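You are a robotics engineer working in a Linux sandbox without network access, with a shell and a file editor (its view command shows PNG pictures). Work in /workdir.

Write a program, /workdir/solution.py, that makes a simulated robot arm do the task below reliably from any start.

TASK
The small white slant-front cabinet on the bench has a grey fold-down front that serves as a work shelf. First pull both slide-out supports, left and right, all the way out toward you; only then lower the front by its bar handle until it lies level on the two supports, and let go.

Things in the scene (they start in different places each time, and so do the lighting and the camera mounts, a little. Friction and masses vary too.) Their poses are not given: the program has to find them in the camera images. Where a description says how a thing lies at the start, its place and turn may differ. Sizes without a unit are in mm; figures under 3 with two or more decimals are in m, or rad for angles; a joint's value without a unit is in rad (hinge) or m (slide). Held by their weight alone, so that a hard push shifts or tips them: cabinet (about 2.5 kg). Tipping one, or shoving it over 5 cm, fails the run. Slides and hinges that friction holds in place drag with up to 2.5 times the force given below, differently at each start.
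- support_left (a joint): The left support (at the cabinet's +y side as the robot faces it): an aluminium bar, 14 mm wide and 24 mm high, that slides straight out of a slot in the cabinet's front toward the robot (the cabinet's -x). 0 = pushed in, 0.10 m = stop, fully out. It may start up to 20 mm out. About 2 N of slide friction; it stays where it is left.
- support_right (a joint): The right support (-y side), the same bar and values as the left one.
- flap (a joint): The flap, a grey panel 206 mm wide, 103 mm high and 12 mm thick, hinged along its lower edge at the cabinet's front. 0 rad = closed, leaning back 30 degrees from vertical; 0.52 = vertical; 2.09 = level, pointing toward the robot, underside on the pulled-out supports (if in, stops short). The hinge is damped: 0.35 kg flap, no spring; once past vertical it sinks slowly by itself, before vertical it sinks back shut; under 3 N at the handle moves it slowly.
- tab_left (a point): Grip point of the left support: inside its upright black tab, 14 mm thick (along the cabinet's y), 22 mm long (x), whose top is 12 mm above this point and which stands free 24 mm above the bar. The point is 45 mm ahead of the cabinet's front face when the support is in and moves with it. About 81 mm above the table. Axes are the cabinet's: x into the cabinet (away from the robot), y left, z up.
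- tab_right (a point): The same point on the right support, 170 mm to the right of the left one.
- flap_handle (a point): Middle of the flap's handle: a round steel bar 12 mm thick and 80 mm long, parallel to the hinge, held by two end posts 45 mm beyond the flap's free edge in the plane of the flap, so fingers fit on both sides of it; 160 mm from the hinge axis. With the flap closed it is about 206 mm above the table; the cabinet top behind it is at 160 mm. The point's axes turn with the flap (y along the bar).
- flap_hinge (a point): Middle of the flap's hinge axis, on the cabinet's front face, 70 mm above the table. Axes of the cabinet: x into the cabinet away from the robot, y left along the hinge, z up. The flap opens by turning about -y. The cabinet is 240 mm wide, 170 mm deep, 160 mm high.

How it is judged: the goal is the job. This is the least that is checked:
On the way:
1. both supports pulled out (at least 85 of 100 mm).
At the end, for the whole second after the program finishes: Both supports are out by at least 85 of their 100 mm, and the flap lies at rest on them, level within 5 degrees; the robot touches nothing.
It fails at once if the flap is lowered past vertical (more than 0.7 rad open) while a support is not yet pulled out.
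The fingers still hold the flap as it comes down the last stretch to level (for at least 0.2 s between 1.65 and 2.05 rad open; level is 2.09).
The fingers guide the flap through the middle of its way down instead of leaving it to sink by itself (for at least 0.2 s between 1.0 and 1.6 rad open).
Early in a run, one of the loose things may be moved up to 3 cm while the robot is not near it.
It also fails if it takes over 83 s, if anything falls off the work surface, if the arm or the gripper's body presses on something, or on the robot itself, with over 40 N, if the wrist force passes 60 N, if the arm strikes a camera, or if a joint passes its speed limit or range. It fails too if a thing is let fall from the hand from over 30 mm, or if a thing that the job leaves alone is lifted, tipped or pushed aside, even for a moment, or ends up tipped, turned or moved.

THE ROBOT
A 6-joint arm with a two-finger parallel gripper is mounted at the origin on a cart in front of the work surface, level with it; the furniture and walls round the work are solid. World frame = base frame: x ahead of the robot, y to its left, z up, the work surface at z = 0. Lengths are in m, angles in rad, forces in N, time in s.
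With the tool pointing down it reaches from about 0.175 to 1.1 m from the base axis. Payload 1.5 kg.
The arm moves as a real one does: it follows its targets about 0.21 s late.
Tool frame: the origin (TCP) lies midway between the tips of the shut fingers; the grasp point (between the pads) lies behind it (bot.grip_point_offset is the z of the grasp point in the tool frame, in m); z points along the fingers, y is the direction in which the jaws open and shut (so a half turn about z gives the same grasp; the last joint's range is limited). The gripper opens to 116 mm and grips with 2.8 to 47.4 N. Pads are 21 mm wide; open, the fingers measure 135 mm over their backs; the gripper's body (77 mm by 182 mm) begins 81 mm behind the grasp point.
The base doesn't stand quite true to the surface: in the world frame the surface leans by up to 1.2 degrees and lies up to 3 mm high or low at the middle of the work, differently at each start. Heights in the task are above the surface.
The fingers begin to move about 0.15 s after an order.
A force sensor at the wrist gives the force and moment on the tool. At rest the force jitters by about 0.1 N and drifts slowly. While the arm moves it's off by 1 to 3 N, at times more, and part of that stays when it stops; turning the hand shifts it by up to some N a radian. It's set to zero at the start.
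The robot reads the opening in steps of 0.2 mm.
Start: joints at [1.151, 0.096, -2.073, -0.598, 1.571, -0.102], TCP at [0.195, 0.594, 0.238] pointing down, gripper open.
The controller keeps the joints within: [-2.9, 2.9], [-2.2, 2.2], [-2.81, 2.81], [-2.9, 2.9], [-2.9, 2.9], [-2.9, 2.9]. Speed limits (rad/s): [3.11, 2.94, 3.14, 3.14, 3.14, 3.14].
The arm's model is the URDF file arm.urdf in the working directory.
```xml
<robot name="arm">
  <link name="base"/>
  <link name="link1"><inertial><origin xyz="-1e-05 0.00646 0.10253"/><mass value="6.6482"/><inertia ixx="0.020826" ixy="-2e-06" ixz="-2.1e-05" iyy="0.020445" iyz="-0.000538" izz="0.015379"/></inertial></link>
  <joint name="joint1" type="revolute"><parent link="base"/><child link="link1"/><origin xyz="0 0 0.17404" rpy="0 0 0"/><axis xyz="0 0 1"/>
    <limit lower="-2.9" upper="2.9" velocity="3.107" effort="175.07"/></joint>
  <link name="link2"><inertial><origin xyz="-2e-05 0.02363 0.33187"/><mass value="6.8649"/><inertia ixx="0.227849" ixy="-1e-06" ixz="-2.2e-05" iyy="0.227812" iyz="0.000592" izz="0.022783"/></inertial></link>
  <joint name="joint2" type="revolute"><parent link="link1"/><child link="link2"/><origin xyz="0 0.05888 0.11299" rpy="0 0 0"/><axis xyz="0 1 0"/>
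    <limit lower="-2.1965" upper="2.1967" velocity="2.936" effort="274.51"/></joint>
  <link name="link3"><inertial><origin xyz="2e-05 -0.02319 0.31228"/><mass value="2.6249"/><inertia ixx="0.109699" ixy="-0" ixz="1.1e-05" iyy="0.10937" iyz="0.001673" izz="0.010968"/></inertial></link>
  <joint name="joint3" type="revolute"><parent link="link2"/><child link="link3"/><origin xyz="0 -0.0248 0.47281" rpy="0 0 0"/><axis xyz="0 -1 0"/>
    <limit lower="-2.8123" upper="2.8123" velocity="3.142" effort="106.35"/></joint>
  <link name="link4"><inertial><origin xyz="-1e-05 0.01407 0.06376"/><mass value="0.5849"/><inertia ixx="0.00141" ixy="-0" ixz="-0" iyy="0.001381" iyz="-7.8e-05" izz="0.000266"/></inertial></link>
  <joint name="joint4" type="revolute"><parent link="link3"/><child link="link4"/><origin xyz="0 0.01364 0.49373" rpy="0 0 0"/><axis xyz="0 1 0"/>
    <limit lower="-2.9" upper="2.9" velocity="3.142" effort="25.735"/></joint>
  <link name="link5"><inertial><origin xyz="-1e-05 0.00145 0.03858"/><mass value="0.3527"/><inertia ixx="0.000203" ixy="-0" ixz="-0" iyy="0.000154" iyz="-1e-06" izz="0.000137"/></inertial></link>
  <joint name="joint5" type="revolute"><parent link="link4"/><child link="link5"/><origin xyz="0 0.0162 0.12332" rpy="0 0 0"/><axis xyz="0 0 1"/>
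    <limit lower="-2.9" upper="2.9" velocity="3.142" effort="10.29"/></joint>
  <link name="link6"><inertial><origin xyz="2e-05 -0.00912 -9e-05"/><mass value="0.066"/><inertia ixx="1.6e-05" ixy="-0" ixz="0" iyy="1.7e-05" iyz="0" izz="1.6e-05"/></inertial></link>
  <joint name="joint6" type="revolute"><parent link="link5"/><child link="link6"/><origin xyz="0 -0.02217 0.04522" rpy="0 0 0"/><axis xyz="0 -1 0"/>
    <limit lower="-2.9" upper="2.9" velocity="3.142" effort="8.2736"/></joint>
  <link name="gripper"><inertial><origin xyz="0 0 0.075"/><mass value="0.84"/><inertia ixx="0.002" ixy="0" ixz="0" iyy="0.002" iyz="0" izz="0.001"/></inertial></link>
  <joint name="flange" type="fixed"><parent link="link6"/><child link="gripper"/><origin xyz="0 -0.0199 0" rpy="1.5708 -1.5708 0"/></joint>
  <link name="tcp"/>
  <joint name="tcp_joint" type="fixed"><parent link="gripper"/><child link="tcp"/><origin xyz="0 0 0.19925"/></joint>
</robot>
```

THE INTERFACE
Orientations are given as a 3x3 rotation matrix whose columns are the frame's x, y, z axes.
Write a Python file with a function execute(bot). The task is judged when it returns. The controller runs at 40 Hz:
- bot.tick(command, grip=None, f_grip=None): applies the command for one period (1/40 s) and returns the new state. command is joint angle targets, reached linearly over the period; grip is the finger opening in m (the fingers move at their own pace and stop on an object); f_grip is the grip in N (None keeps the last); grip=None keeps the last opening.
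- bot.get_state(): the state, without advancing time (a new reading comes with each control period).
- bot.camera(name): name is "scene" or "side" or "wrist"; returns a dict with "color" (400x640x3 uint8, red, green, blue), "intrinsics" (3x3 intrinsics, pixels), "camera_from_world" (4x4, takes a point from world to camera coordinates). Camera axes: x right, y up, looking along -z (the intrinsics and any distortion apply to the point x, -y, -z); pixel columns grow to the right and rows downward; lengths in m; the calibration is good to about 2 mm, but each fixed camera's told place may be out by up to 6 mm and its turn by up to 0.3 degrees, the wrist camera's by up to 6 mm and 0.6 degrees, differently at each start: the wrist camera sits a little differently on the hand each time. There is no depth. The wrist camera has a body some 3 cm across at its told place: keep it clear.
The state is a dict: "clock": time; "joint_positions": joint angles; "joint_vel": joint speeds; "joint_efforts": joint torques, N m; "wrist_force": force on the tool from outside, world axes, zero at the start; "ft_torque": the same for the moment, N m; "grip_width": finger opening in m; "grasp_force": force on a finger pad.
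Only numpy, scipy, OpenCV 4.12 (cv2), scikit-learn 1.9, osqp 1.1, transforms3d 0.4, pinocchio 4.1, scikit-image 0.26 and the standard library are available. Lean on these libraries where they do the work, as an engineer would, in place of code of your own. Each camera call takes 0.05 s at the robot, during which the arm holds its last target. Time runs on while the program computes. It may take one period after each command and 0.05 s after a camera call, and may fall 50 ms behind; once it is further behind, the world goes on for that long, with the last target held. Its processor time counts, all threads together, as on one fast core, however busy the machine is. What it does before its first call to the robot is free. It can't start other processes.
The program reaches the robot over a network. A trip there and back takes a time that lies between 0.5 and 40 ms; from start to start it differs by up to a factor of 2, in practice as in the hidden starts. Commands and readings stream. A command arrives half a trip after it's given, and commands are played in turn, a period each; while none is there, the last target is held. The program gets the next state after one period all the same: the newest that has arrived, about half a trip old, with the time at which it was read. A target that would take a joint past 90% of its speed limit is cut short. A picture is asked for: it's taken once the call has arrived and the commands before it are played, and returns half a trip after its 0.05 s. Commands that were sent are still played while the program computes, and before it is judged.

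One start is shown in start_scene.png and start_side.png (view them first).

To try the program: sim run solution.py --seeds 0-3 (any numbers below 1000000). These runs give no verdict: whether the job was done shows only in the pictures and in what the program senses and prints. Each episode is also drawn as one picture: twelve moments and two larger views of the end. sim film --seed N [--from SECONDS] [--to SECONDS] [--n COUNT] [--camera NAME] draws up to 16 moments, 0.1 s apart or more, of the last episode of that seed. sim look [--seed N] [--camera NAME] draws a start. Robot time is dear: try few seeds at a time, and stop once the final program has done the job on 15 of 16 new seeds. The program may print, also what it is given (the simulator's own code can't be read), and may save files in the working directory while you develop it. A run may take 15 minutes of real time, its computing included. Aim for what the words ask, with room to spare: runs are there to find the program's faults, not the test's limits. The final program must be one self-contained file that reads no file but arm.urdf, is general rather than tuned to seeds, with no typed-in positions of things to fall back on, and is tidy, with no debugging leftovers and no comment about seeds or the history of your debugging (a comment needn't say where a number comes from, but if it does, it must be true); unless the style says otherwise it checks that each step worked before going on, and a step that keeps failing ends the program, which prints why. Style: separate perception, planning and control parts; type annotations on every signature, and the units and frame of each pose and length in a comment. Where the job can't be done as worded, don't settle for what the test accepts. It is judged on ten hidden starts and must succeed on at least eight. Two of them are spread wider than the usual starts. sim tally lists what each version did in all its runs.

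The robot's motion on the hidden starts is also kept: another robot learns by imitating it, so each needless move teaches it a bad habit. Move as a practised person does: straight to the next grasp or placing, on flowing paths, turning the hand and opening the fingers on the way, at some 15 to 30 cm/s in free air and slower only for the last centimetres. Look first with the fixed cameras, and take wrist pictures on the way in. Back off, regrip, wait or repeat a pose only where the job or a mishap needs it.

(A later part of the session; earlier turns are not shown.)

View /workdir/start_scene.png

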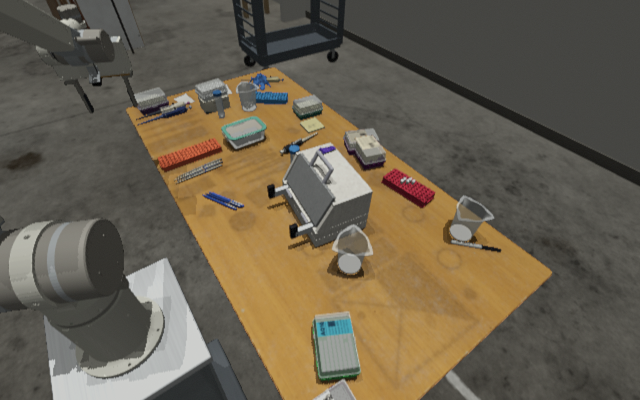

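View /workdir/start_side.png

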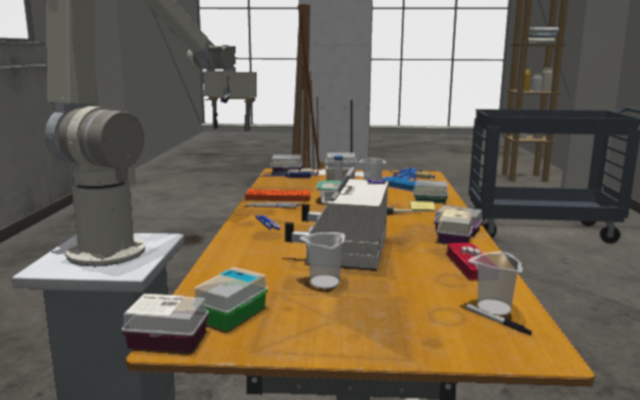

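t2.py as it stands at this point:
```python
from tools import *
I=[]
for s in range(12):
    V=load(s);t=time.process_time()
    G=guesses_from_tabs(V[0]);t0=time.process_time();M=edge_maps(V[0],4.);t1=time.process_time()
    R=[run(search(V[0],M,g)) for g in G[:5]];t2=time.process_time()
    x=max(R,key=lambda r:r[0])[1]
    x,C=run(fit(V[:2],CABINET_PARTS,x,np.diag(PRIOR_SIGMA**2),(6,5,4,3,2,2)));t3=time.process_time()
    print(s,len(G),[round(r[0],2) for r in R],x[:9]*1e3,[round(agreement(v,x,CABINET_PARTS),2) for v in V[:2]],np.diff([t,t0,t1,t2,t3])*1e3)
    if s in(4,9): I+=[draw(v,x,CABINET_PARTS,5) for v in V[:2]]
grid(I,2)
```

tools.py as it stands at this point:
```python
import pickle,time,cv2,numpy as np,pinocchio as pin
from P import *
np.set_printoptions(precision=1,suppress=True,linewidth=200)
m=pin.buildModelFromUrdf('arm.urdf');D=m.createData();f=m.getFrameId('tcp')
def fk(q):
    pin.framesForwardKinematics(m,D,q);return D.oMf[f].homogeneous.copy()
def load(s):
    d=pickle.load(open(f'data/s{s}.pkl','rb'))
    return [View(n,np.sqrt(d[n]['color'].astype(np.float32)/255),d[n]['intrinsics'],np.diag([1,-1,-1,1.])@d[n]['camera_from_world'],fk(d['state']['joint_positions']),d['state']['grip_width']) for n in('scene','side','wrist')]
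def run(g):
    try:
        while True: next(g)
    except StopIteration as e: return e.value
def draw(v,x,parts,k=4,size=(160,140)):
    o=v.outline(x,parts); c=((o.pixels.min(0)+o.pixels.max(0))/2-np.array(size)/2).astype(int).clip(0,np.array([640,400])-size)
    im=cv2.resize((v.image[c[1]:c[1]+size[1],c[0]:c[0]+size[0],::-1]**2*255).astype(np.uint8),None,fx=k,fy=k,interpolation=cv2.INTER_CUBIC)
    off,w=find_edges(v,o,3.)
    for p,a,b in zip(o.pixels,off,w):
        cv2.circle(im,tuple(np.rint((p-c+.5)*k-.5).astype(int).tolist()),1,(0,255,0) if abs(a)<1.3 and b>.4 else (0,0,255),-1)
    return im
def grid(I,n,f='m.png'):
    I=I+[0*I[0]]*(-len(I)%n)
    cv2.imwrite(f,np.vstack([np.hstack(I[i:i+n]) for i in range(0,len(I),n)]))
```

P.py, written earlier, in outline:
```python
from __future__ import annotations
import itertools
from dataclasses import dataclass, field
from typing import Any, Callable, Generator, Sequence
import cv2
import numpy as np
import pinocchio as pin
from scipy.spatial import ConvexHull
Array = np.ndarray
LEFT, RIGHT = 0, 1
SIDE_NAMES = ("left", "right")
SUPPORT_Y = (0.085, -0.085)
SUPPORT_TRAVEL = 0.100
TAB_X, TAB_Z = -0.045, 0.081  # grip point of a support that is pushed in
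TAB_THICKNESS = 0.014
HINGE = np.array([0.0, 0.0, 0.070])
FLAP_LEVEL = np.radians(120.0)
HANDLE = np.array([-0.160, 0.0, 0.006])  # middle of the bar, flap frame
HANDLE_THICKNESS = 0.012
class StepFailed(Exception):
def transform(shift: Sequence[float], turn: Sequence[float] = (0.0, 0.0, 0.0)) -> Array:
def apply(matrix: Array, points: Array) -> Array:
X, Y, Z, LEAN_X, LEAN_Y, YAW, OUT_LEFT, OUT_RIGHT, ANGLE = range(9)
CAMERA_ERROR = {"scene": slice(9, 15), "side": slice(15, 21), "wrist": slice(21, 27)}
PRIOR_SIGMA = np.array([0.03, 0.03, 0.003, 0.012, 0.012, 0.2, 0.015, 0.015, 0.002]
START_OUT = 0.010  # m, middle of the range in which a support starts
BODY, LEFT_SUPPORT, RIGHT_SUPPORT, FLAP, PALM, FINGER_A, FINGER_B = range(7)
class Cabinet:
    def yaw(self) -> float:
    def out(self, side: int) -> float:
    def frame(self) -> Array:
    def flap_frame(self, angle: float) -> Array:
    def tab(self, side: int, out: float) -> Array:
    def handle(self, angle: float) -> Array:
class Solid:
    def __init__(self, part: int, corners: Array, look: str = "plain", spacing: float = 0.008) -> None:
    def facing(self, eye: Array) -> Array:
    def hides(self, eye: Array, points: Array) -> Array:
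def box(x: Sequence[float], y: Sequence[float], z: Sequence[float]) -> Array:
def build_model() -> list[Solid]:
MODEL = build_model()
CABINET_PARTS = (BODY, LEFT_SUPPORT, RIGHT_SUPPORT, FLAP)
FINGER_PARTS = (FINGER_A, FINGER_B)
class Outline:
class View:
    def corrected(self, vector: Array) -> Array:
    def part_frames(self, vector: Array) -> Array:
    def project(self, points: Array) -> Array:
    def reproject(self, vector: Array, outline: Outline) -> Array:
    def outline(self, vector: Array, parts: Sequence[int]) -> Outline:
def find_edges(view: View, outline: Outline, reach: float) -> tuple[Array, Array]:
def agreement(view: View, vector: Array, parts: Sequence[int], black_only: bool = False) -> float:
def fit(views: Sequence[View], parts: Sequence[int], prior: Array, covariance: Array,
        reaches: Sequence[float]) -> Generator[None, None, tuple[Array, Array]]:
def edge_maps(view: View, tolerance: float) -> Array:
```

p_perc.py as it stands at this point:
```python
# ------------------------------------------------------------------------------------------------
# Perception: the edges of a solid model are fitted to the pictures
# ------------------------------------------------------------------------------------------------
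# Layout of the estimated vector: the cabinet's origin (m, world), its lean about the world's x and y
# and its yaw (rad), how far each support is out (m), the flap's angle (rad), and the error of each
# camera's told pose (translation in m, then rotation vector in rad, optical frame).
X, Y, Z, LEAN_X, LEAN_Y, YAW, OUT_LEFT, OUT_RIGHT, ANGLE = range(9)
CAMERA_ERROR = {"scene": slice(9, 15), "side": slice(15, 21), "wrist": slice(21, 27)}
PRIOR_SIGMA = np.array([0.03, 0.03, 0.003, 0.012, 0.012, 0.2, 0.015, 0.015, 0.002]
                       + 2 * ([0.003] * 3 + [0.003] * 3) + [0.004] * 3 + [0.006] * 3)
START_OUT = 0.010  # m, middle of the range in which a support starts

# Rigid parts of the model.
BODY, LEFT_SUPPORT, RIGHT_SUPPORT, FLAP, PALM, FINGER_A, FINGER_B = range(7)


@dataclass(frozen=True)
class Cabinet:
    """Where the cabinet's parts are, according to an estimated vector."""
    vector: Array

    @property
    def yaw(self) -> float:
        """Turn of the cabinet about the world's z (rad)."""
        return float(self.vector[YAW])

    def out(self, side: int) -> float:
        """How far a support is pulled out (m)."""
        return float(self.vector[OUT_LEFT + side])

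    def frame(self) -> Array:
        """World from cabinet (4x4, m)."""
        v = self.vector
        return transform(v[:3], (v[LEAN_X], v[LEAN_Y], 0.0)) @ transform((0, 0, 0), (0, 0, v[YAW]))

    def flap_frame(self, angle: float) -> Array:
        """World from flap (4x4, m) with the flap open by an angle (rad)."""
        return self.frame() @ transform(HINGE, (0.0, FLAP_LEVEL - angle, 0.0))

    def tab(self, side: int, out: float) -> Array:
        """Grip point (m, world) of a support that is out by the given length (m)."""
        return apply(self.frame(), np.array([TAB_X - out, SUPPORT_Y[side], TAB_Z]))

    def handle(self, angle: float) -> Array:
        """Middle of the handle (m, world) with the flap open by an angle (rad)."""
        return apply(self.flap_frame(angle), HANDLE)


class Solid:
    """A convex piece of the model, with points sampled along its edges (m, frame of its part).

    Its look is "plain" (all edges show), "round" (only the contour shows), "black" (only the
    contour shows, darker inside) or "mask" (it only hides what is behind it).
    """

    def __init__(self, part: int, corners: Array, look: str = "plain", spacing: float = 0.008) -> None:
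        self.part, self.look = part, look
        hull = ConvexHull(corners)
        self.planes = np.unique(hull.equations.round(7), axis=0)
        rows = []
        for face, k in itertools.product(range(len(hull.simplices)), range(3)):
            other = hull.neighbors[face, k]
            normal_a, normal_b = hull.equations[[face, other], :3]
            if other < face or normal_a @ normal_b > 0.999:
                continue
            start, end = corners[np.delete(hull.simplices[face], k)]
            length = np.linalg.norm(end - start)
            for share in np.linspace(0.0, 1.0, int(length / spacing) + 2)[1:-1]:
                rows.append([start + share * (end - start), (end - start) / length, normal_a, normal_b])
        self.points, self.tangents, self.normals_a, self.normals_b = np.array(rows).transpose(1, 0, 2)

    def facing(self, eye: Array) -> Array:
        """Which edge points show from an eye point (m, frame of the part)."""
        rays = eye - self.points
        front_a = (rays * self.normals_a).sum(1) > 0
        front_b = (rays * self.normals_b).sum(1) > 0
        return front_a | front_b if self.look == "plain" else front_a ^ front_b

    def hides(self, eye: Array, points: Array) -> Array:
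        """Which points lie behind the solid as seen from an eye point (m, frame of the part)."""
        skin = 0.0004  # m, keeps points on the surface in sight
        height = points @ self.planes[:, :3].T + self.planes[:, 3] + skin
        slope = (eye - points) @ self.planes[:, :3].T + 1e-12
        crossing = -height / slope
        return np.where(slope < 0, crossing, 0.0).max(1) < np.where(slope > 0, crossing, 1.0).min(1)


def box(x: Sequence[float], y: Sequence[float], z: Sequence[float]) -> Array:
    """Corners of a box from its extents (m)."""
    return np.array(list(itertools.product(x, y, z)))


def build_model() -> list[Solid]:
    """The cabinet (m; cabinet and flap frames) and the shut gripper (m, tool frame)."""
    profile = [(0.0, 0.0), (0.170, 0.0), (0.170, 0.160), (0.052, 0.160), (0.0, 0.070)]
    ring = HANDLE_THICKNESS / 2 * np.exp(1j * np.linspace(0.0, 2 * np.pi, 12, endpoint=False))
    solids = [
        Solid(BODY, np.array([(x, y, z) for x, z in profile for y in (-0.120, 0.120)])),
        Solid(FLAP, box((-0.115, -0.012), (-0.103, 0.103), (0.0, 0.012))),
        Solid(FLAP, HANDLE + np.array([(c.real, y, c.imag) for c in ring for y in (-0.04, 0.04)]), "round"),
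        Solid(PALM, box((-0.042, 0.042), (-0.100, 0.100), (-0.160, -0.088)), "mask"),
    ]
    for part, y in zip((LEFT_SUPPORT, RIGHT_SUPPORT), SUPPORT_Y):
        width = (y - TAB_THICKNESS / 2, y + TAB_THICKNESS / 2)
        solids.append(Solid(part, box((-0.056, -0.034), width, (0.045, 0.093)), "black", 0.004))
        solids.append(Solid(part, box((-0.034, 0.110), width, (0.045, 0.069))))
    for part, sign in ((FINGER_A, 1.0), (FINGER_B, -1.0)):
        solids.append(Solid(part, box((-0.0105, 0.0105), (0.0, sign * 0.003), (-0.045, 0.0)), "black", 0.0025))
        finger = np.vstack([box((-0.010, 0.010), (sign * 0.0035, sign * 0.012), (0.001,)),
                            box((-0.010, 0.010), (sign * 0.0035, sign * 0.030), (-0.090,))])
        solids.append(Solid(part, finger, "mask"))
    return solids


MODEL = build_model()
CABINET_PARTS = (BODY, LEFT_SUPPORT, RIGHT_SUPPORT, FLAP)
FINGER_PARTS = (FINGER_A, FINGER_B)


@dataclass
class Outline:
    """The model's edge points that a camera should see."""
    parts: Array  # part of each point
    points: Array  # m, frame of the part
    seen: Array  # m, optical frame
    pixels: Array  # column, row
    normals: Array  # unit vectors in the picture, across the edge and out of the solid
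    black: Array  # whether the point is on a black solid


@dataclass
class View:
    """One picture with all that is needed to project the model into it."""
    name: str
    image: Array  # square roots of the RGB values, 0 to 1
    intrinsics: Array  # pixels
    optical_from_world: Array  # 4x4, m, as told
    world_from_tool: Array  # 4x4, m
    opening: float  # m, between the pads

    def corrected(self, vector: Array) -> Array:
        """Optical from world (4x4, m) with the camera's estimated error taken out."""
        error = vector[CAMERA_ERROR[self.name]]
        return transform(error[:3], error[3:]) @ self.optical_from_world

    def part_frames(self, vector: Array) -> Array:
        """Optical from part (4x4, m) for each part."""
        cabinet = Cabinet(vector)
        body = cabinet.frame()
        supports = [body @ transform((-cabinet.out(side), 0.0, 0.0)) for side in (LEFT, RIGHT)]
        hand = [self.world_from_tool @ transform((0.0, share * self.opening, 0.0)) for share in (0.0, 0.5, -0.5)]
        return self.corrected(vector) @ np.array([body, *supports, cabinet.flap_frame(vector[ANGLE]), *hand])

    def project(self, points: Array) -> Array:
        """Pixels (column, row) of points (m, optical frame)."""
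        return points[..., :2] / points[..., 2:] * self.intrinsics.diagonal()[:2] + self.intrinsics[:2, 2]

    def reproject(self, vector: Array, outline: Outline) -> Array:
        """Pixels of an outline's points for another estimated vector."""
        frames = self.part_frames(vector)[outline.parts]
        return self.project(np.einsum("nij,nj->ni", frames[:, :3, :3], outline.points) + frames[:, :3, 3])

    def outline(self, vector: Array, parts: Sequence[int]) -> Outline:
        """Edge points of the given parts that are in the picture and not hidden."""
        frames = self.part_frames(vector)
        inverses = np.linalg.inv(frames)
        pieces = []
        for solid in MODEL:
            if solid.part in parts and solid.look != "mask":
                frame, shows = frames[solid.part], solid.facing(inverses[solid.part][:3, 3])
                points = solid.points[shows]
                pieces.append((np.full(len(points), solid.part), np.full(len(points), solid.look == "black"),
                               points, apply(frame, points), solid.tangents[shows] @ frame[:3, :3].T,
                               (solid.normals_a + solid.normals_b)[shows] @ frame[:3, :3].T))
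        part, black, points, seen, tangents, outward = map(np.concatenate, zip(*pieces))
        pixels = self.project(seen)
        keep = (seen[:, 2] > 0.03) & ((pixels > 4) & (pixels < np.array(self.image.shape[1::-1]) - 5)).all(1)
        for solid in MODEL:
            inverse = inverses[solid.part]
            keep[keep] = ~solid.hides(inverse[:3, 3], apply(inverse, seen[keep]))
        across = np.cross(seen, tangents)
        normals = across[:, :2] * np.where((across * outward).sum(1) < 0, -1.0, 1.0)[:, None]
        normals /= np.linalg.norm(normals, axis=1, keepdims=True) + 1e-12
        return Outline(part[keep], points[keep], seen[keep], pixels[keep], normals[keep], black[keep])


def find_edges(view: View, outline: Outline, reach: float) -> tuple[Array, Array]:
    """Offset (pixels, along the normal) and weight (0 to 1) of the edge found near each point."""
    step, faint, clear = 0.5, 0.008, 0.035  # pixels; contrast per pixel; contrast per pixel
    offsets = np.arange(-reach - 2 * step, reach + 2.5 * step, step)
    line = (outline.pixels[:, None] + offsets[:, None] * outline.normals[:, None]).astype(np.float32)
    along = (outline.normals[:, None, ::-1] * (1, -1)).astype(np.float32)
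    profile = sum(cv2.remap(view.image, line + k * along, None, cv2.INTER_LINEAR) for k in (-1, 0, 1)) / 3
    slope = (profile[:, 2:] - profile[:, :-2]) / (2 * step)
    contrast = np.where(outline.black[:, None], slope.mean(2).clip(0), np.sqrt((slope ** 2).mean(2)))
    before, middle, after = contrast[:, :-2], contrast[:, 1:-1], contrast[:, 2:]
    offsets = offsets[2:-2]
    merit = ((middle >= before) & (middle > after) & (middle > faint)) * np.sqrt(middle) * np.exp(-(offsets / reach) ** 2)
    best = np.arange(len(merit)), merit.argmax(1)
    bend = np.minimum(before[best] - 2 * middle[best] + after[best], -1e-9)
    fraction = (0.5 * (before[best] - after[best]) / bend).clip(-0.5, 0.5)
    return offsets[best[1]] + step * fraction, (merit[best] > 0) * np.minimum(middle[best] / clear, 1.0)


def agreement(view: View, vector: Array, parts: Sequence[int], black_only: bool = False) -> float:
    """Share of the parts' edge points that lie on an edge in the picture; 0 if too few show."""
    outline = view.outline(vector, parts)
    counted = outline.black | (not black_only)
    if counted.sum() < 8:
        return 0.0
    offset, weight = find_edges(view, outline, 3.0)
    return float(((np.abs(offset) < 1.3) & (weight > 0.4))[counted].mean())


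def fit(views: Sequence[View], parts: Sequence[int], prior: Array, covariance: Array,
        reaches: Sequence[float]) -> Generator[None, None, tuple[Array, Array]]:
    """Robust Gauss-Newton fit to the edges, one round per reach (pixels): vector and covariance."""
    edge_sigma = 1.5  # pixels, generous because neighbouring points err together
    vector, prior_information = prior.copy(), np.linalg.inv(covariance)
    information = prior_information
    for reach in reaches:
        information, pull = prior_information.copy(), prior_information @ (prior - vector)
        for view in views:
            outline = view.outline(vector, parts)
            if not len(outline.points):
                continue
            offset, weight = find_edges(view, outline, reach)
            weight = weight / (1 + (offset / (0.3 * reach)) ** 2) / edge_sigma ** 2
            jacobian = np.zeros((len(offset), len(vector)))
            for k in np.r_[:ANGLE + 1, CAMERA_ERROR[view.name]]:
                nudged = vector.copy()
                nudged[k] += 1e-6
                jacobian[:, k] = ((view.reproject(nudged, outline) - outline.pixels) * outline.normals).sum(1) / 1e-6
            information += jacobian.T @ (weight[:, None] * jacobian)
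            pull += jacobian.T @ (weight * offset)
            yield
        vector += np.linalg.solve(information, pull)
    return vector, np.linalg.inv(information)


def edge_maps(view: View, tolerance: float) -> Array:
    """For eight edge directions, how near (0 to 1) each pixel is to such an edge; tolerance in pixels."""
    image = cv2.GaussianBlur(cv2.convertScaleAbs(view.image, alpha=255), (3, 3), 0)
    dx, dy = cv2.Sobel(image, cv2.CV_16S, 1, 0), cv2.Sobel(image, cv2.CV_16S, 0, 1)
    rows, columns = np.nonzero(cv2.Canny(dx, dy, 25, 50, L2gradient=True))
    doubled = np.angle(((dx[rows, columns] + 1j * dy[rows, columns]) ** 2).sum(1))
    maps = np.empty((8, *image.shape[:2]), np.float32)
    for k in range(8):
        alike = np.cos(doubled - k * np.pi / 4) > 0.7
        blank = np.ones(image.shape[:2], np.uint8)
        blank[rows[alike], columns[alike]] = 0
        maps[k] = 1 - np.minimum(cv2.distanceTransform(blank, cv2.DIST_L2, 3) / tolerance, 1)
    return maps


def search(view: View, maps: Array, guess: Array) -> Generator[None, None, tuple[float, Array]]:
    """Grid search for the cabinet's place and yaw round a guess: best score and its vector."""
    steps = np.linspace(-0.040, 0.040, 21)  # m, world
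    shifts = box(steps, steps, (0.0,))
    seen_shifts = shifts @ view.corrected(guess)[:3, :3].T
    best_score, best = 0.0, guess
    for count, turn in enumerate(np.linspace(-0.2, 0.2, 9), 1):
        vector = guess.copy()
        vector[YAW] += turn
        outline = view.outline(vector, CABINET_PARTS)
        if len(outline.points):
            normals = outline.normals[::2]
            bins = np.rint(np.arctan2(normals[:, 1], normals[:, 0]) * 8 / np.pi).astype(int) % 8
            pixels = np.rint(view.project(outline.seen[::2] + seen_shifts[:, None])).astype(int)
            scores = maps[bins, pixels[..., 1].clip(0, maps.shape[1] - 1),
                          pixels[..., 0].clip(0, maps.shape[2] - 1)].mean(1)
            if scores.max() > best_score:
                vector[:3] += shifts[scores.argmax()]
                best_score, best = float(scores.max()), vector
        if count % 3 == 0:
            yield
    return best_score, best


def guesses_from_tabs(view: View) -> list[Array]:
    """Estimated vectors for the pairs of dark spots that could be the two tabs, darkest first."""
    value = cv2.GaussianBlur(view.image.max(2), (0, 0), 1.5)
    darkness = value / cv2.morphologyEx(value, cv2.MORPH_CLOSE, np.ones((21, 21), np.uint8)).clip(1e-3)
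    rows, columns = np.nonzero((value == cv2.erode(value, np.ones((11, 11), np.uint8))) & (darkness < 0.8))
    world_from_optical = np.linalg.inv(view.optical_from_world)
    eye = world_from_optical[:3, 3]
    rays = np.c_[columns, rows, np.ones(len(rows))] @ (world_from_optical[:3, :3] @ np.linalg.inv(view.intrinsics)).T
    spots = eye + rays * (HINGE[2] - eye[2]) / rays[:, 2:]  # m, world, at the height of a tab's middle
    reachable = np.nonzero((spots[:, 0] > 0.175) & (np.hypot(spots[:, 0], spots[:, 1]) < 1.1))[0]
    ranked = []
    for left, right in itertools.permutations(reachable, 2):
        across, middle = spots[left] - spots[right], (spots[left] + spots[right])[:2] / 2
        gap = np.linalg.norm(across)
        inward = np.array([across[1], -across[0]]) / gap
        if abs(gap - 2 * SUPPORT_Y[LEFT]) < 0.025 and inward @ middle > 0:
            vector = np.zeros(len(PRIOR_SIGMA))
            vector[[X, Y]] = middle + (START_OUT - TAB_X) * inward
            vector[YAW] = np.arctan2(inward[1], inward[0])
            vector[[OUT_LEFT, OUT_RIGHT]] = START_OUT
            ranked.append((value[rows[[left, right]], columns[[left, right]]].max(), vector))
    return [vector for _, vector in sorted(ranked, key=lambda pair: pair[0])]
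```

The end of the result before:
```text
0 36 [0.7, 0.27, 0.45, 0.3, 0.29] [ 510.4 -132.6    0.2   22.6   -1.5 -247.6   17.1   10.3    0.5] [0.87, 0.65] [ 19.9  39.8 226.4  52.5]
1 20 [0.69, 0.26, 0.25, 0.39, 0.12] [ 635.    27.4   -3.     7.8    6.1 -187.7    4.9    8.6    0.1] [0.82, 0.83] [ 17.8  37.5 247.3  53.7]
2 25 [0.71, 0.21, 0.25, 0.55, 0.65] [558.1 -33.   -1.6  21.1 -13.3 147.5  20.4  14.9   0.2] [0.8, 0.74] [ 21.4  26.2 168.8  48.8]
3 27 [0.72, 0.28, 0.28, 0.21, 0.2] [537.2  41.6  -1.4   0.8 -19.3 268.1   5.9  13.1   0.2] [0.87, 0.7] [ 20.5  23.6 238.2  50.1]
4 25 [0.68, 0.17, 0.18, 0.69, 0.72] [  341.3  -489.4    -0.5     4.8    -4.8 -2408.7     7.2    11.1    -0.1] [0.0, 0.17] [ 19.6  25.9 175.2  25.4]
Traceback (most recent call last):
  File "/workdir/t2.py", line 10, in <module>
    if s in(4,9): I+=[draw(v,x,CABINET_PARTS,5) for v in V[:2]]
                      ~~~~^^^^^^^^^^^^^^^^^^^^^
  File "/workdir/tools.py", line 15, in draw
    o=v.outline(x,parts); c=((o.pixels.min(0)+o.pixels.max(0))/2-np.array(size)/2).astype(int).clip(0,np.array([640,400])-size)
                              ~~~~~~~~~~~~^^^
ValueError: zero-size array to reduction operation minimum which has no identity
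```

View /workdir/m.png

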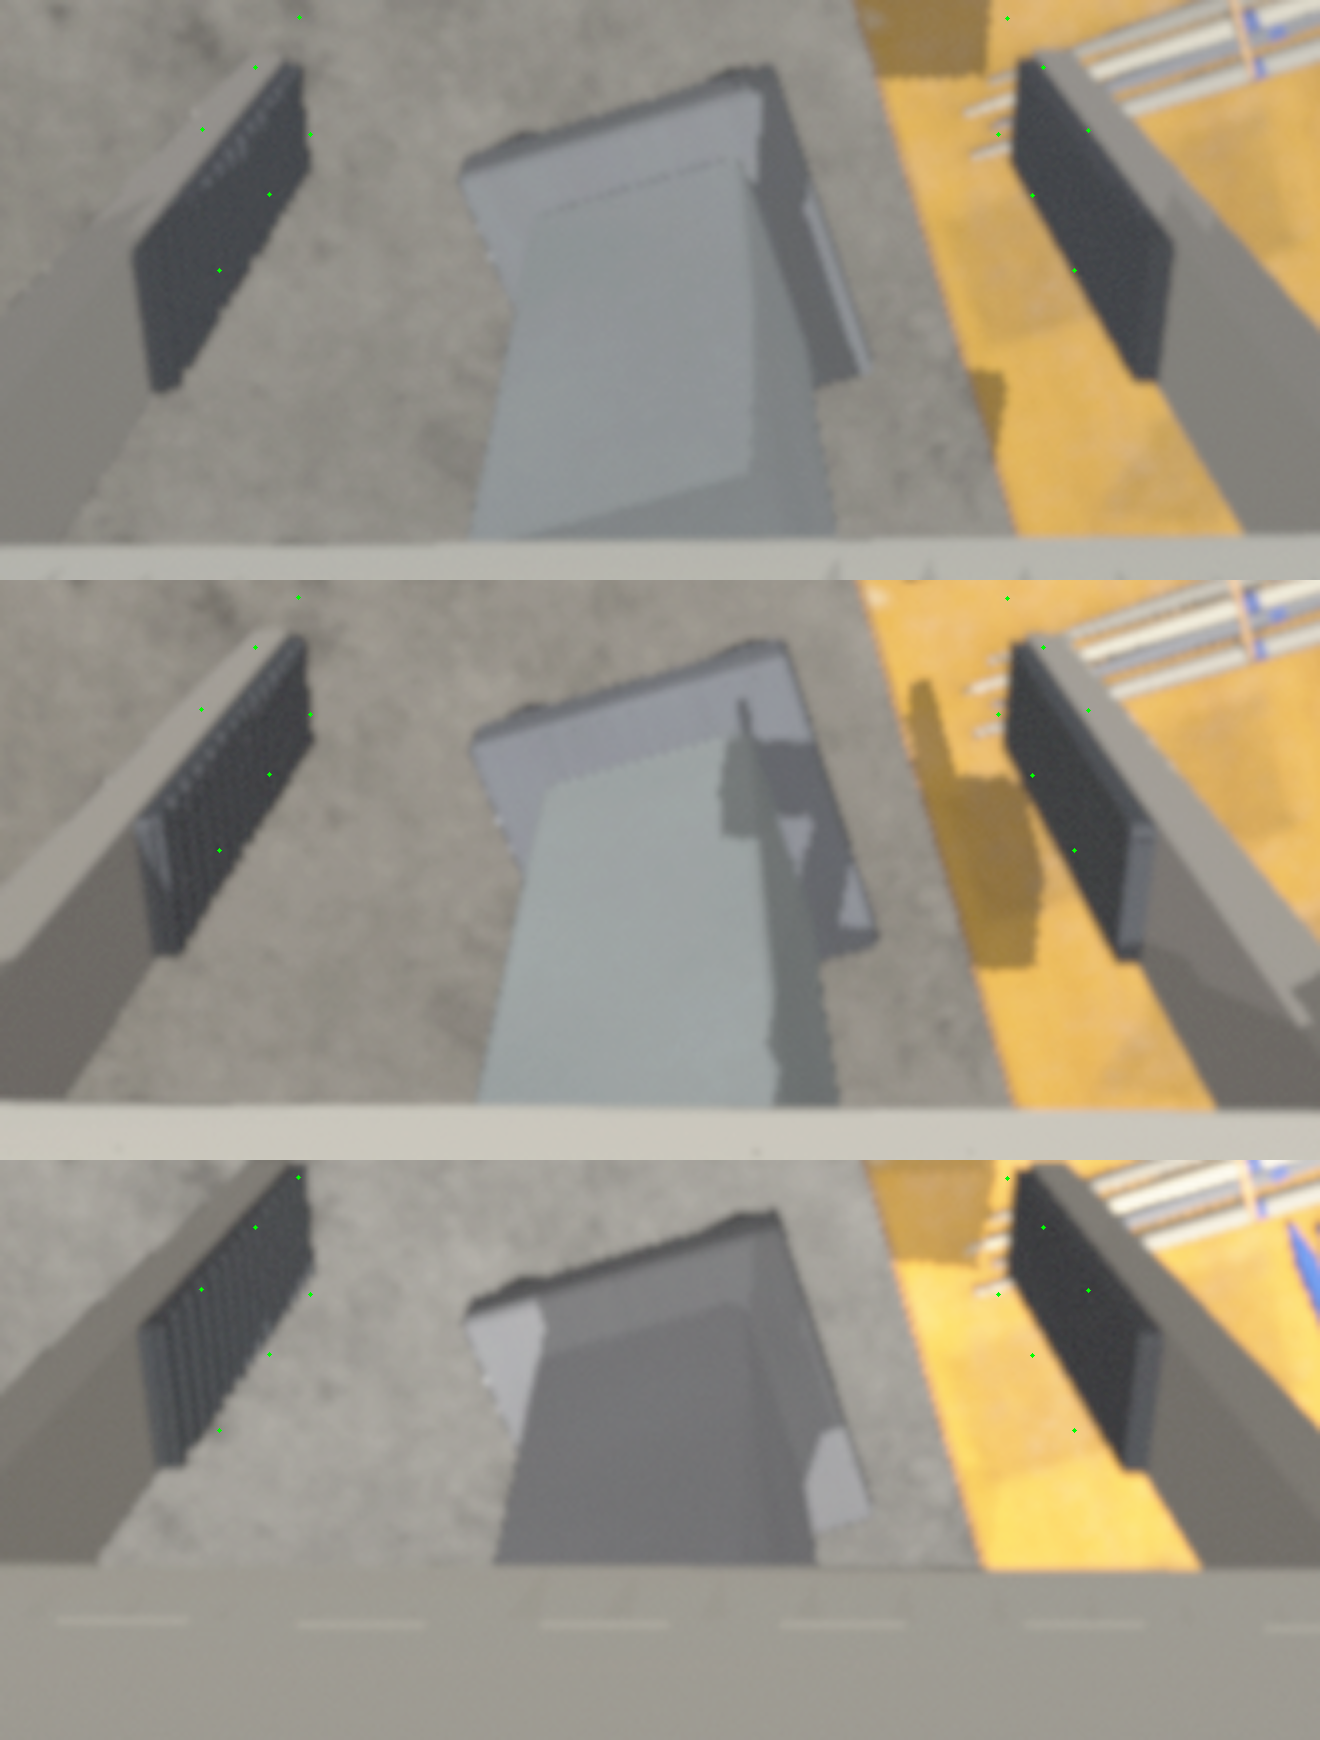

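```bash
cd /workdir; python - <<'E'
s=open('p_perc.py').read()
s=s.replace("""/ tolerance, 1)
    return maps""","""/ tolerance, 1)
    maps[:, [0, -1]] = maps[:, :, [0, -1]] = 0.0
    return maps""")
s=s.replace("""        if len(outline.points):
            normals = outline.normals[::2]""","""        if len(outline.points) >= FEWEST_POINTS:
            normals = outline.normals[::2]""")
s=s.replace("""a support starts
""","""a support starts
FEWEST_POINTS = 100  # edge points that must show for a picture to place the cabinet
""")
open('p_perc.py','w').write(s)
E
cat p_head.py p_perc.py > P.py; OMP_NUM_THREADS=1 python t2.py
cat > t3.py <<'E'
from tools import *
import P
def calib(v):
    x=np.zeros(27);x[0]=5
    M=edge_maps(v,3.);o=v.outline(x,FINGER_PARTS)
    st=np.linspace(-.01,.01,21);sh=box(st,st,np.linspace(-.008,.008,7))
    b=np.rint(np.arctan2(o.normals[:,1],o.normals[:,0])*8/np.pi).astype(int)%8
    px=np.rint(v.project(o.seen+sh[:,None])).astype(int)
    sc=M[b,px[...,1],px[...,0]].mean(1);x[21:24]=sh[sc.argmax()]
    return run(fit([v],FINGER_PARTS,x,np.diag(PRIOR_SIGMA**2),(3,3,2,2)))[0]
I=[];A=[]
for s in range(12):
    v=load(s)[2];x=calib(v);A.append(x[21:]*1e3)
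    print(s,x[21:]*1e3,agreement(v,x,FINGER_PARTS))
    if s in(0,2,5):I.append(draw(v,x,FINGER_PARTS,6,(280,95)))
print(np.mean(A,0),np.std(A,0))
grid(I,1,'m2.png')
E
python t3.py
```

View /workdir/m.png

View /workdir/m2.png

```text
0 36 [0.7, 0.27, 0.0, 0.3, 0.29] [ 510.4 -132.6    0.2   22.6   -1.5 -247.6   17.1   10.3    0.5] [0.87, 0.65] [ 19.5  38.8 229.5  47.7]
1 20 [0.69, 0.26, 0.25, 0.39, 0.12] [ 635.    27.4   -3.     7.8    6.1 -187.7    4.9    8.6    0.1] [0.82, 0.83] [ 17.8  31.1 247.3  53.5]
2 25 [0.71, 0.21, 0.25, 0.0, 0.0] [558.1 -33.   -1.6  21.1 -13.3 147.5  20.4  14.9   0.2] [0.8, 0.74] [ 20.8  24.1 156.2  50.5]
3 27 [0.72, 0.28, 0.28, 0.21, 0.2] [537.2  41.6  -1.4   0.8 -19.3 268.1   5.9  13.1   0.2] [0.87, 0.7] [ 20.8  27.2 256.3  51.9]
4 25 [0.68, 0.17, 0.18, 0.0, 0.0] [ 550.4    3.6    1.1    8.1   10.2 -173.3   19.1   17.9    0.7] [0.92, 0.87] [ 19.2  25.1 174.1  49.7]
5 32 [0.78, 0.35, 0.16, 0.17, 0.22] [ 520.9  108.8    0.1   18.6   -5.2 -372.4    9.6    9.6    0.7] [0.89, 0.81] [ 21.9  29.2 240.2  44.3]
6 3 [0.7, 0.25, 0.0] [620.6  40.1  -0.1  13.4   2.7  84.1   3.5   5.9  -0.2] [0.79, 0.75] [ 13.9  27.  100.7  50.5]
7 33 [0.68, 0.19, 0.0, 0.22, 0.25] [ 551.4    1.    -0.3   23.3   -7.3 -156.5   18.4   14.4    0.5] [0.88, 0.85] [ 22.4  24.8 191.8  48.4]
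8 10 [0.75, 0.27, 0.0, 0.23, 0.23] [ 563.4  -31.1   -2.     7.     0.4 -347.     4.6   12.3    0.2] [0.91, 0.73] [ 16.1  24.2 200.2  45.1]
9 20 [0.71, 0.16, 0.16, 0.16, 0.22] [567.4  50.3  -1.2  11.9   1.1 614.9   8.4  10.6  -0.1] [0.75, 0.65] [ 20.2  24.8 236.8  50. ]
10 4 [0.66, 0.2, 0.28, 0.16] [ 580.2   33.8    1.2   12.1    4.8 -172.     5.4   15.8    0.2] [0.85, 0.82] [ 13.9  27.9 164.7  46.2]
11 13 [0.7, 0.25, 0.2, 0.0, 0.34] [ 587.8  -30.    -2.7   -1.8  -14.9 -173.7   14.7   10.8    0.1] [0.85, 0.83] [ 16.7  23.8 195.5  48.9]
0 [ 1.3  6.8 -2.3 -0.  -1.  -2.7] 1.0
1 [-4.3  5.8 -1.6  0.2 -0.9 -2.4] 1.0
2 [ 0.4  7.1  0.2 -0.   1.4  3.2] 1.0
3 [-0.3  3.8 -4.1  0.1 -0.7 -1.5] 1.0
4 [-0.2  0.9  2.7  0.1 -0.5 -2.2] 1.0
5 [ 1.  -1.6 -0.2 -0.1  0.2  1.7] 1.0
6 [ 1.4  4.7 -5.8  0.2 -0.2 -1.2] 1.0
7 [-1.8  4.2 -3.1 -0.2 -0.3 -1.6] 1.0
8 [-2.4  5.  -2.5 -0.   0.9  3. ] 1.0
9 [ 2.2  3.1 -2.5  0.1 -0.1 -1.1] 1.0
10 [-4.2  5.9  2.3 -0.  -0.6 -1. ] 1.0
11 [ 1.8  7.   1.9 -0.1  0.7  2. ] 1.0
[-0.4  4.4 -1.2  0.  -0.1 -0.3] [2.2 2.5 2.5 0.1 0.7 2.1]
```

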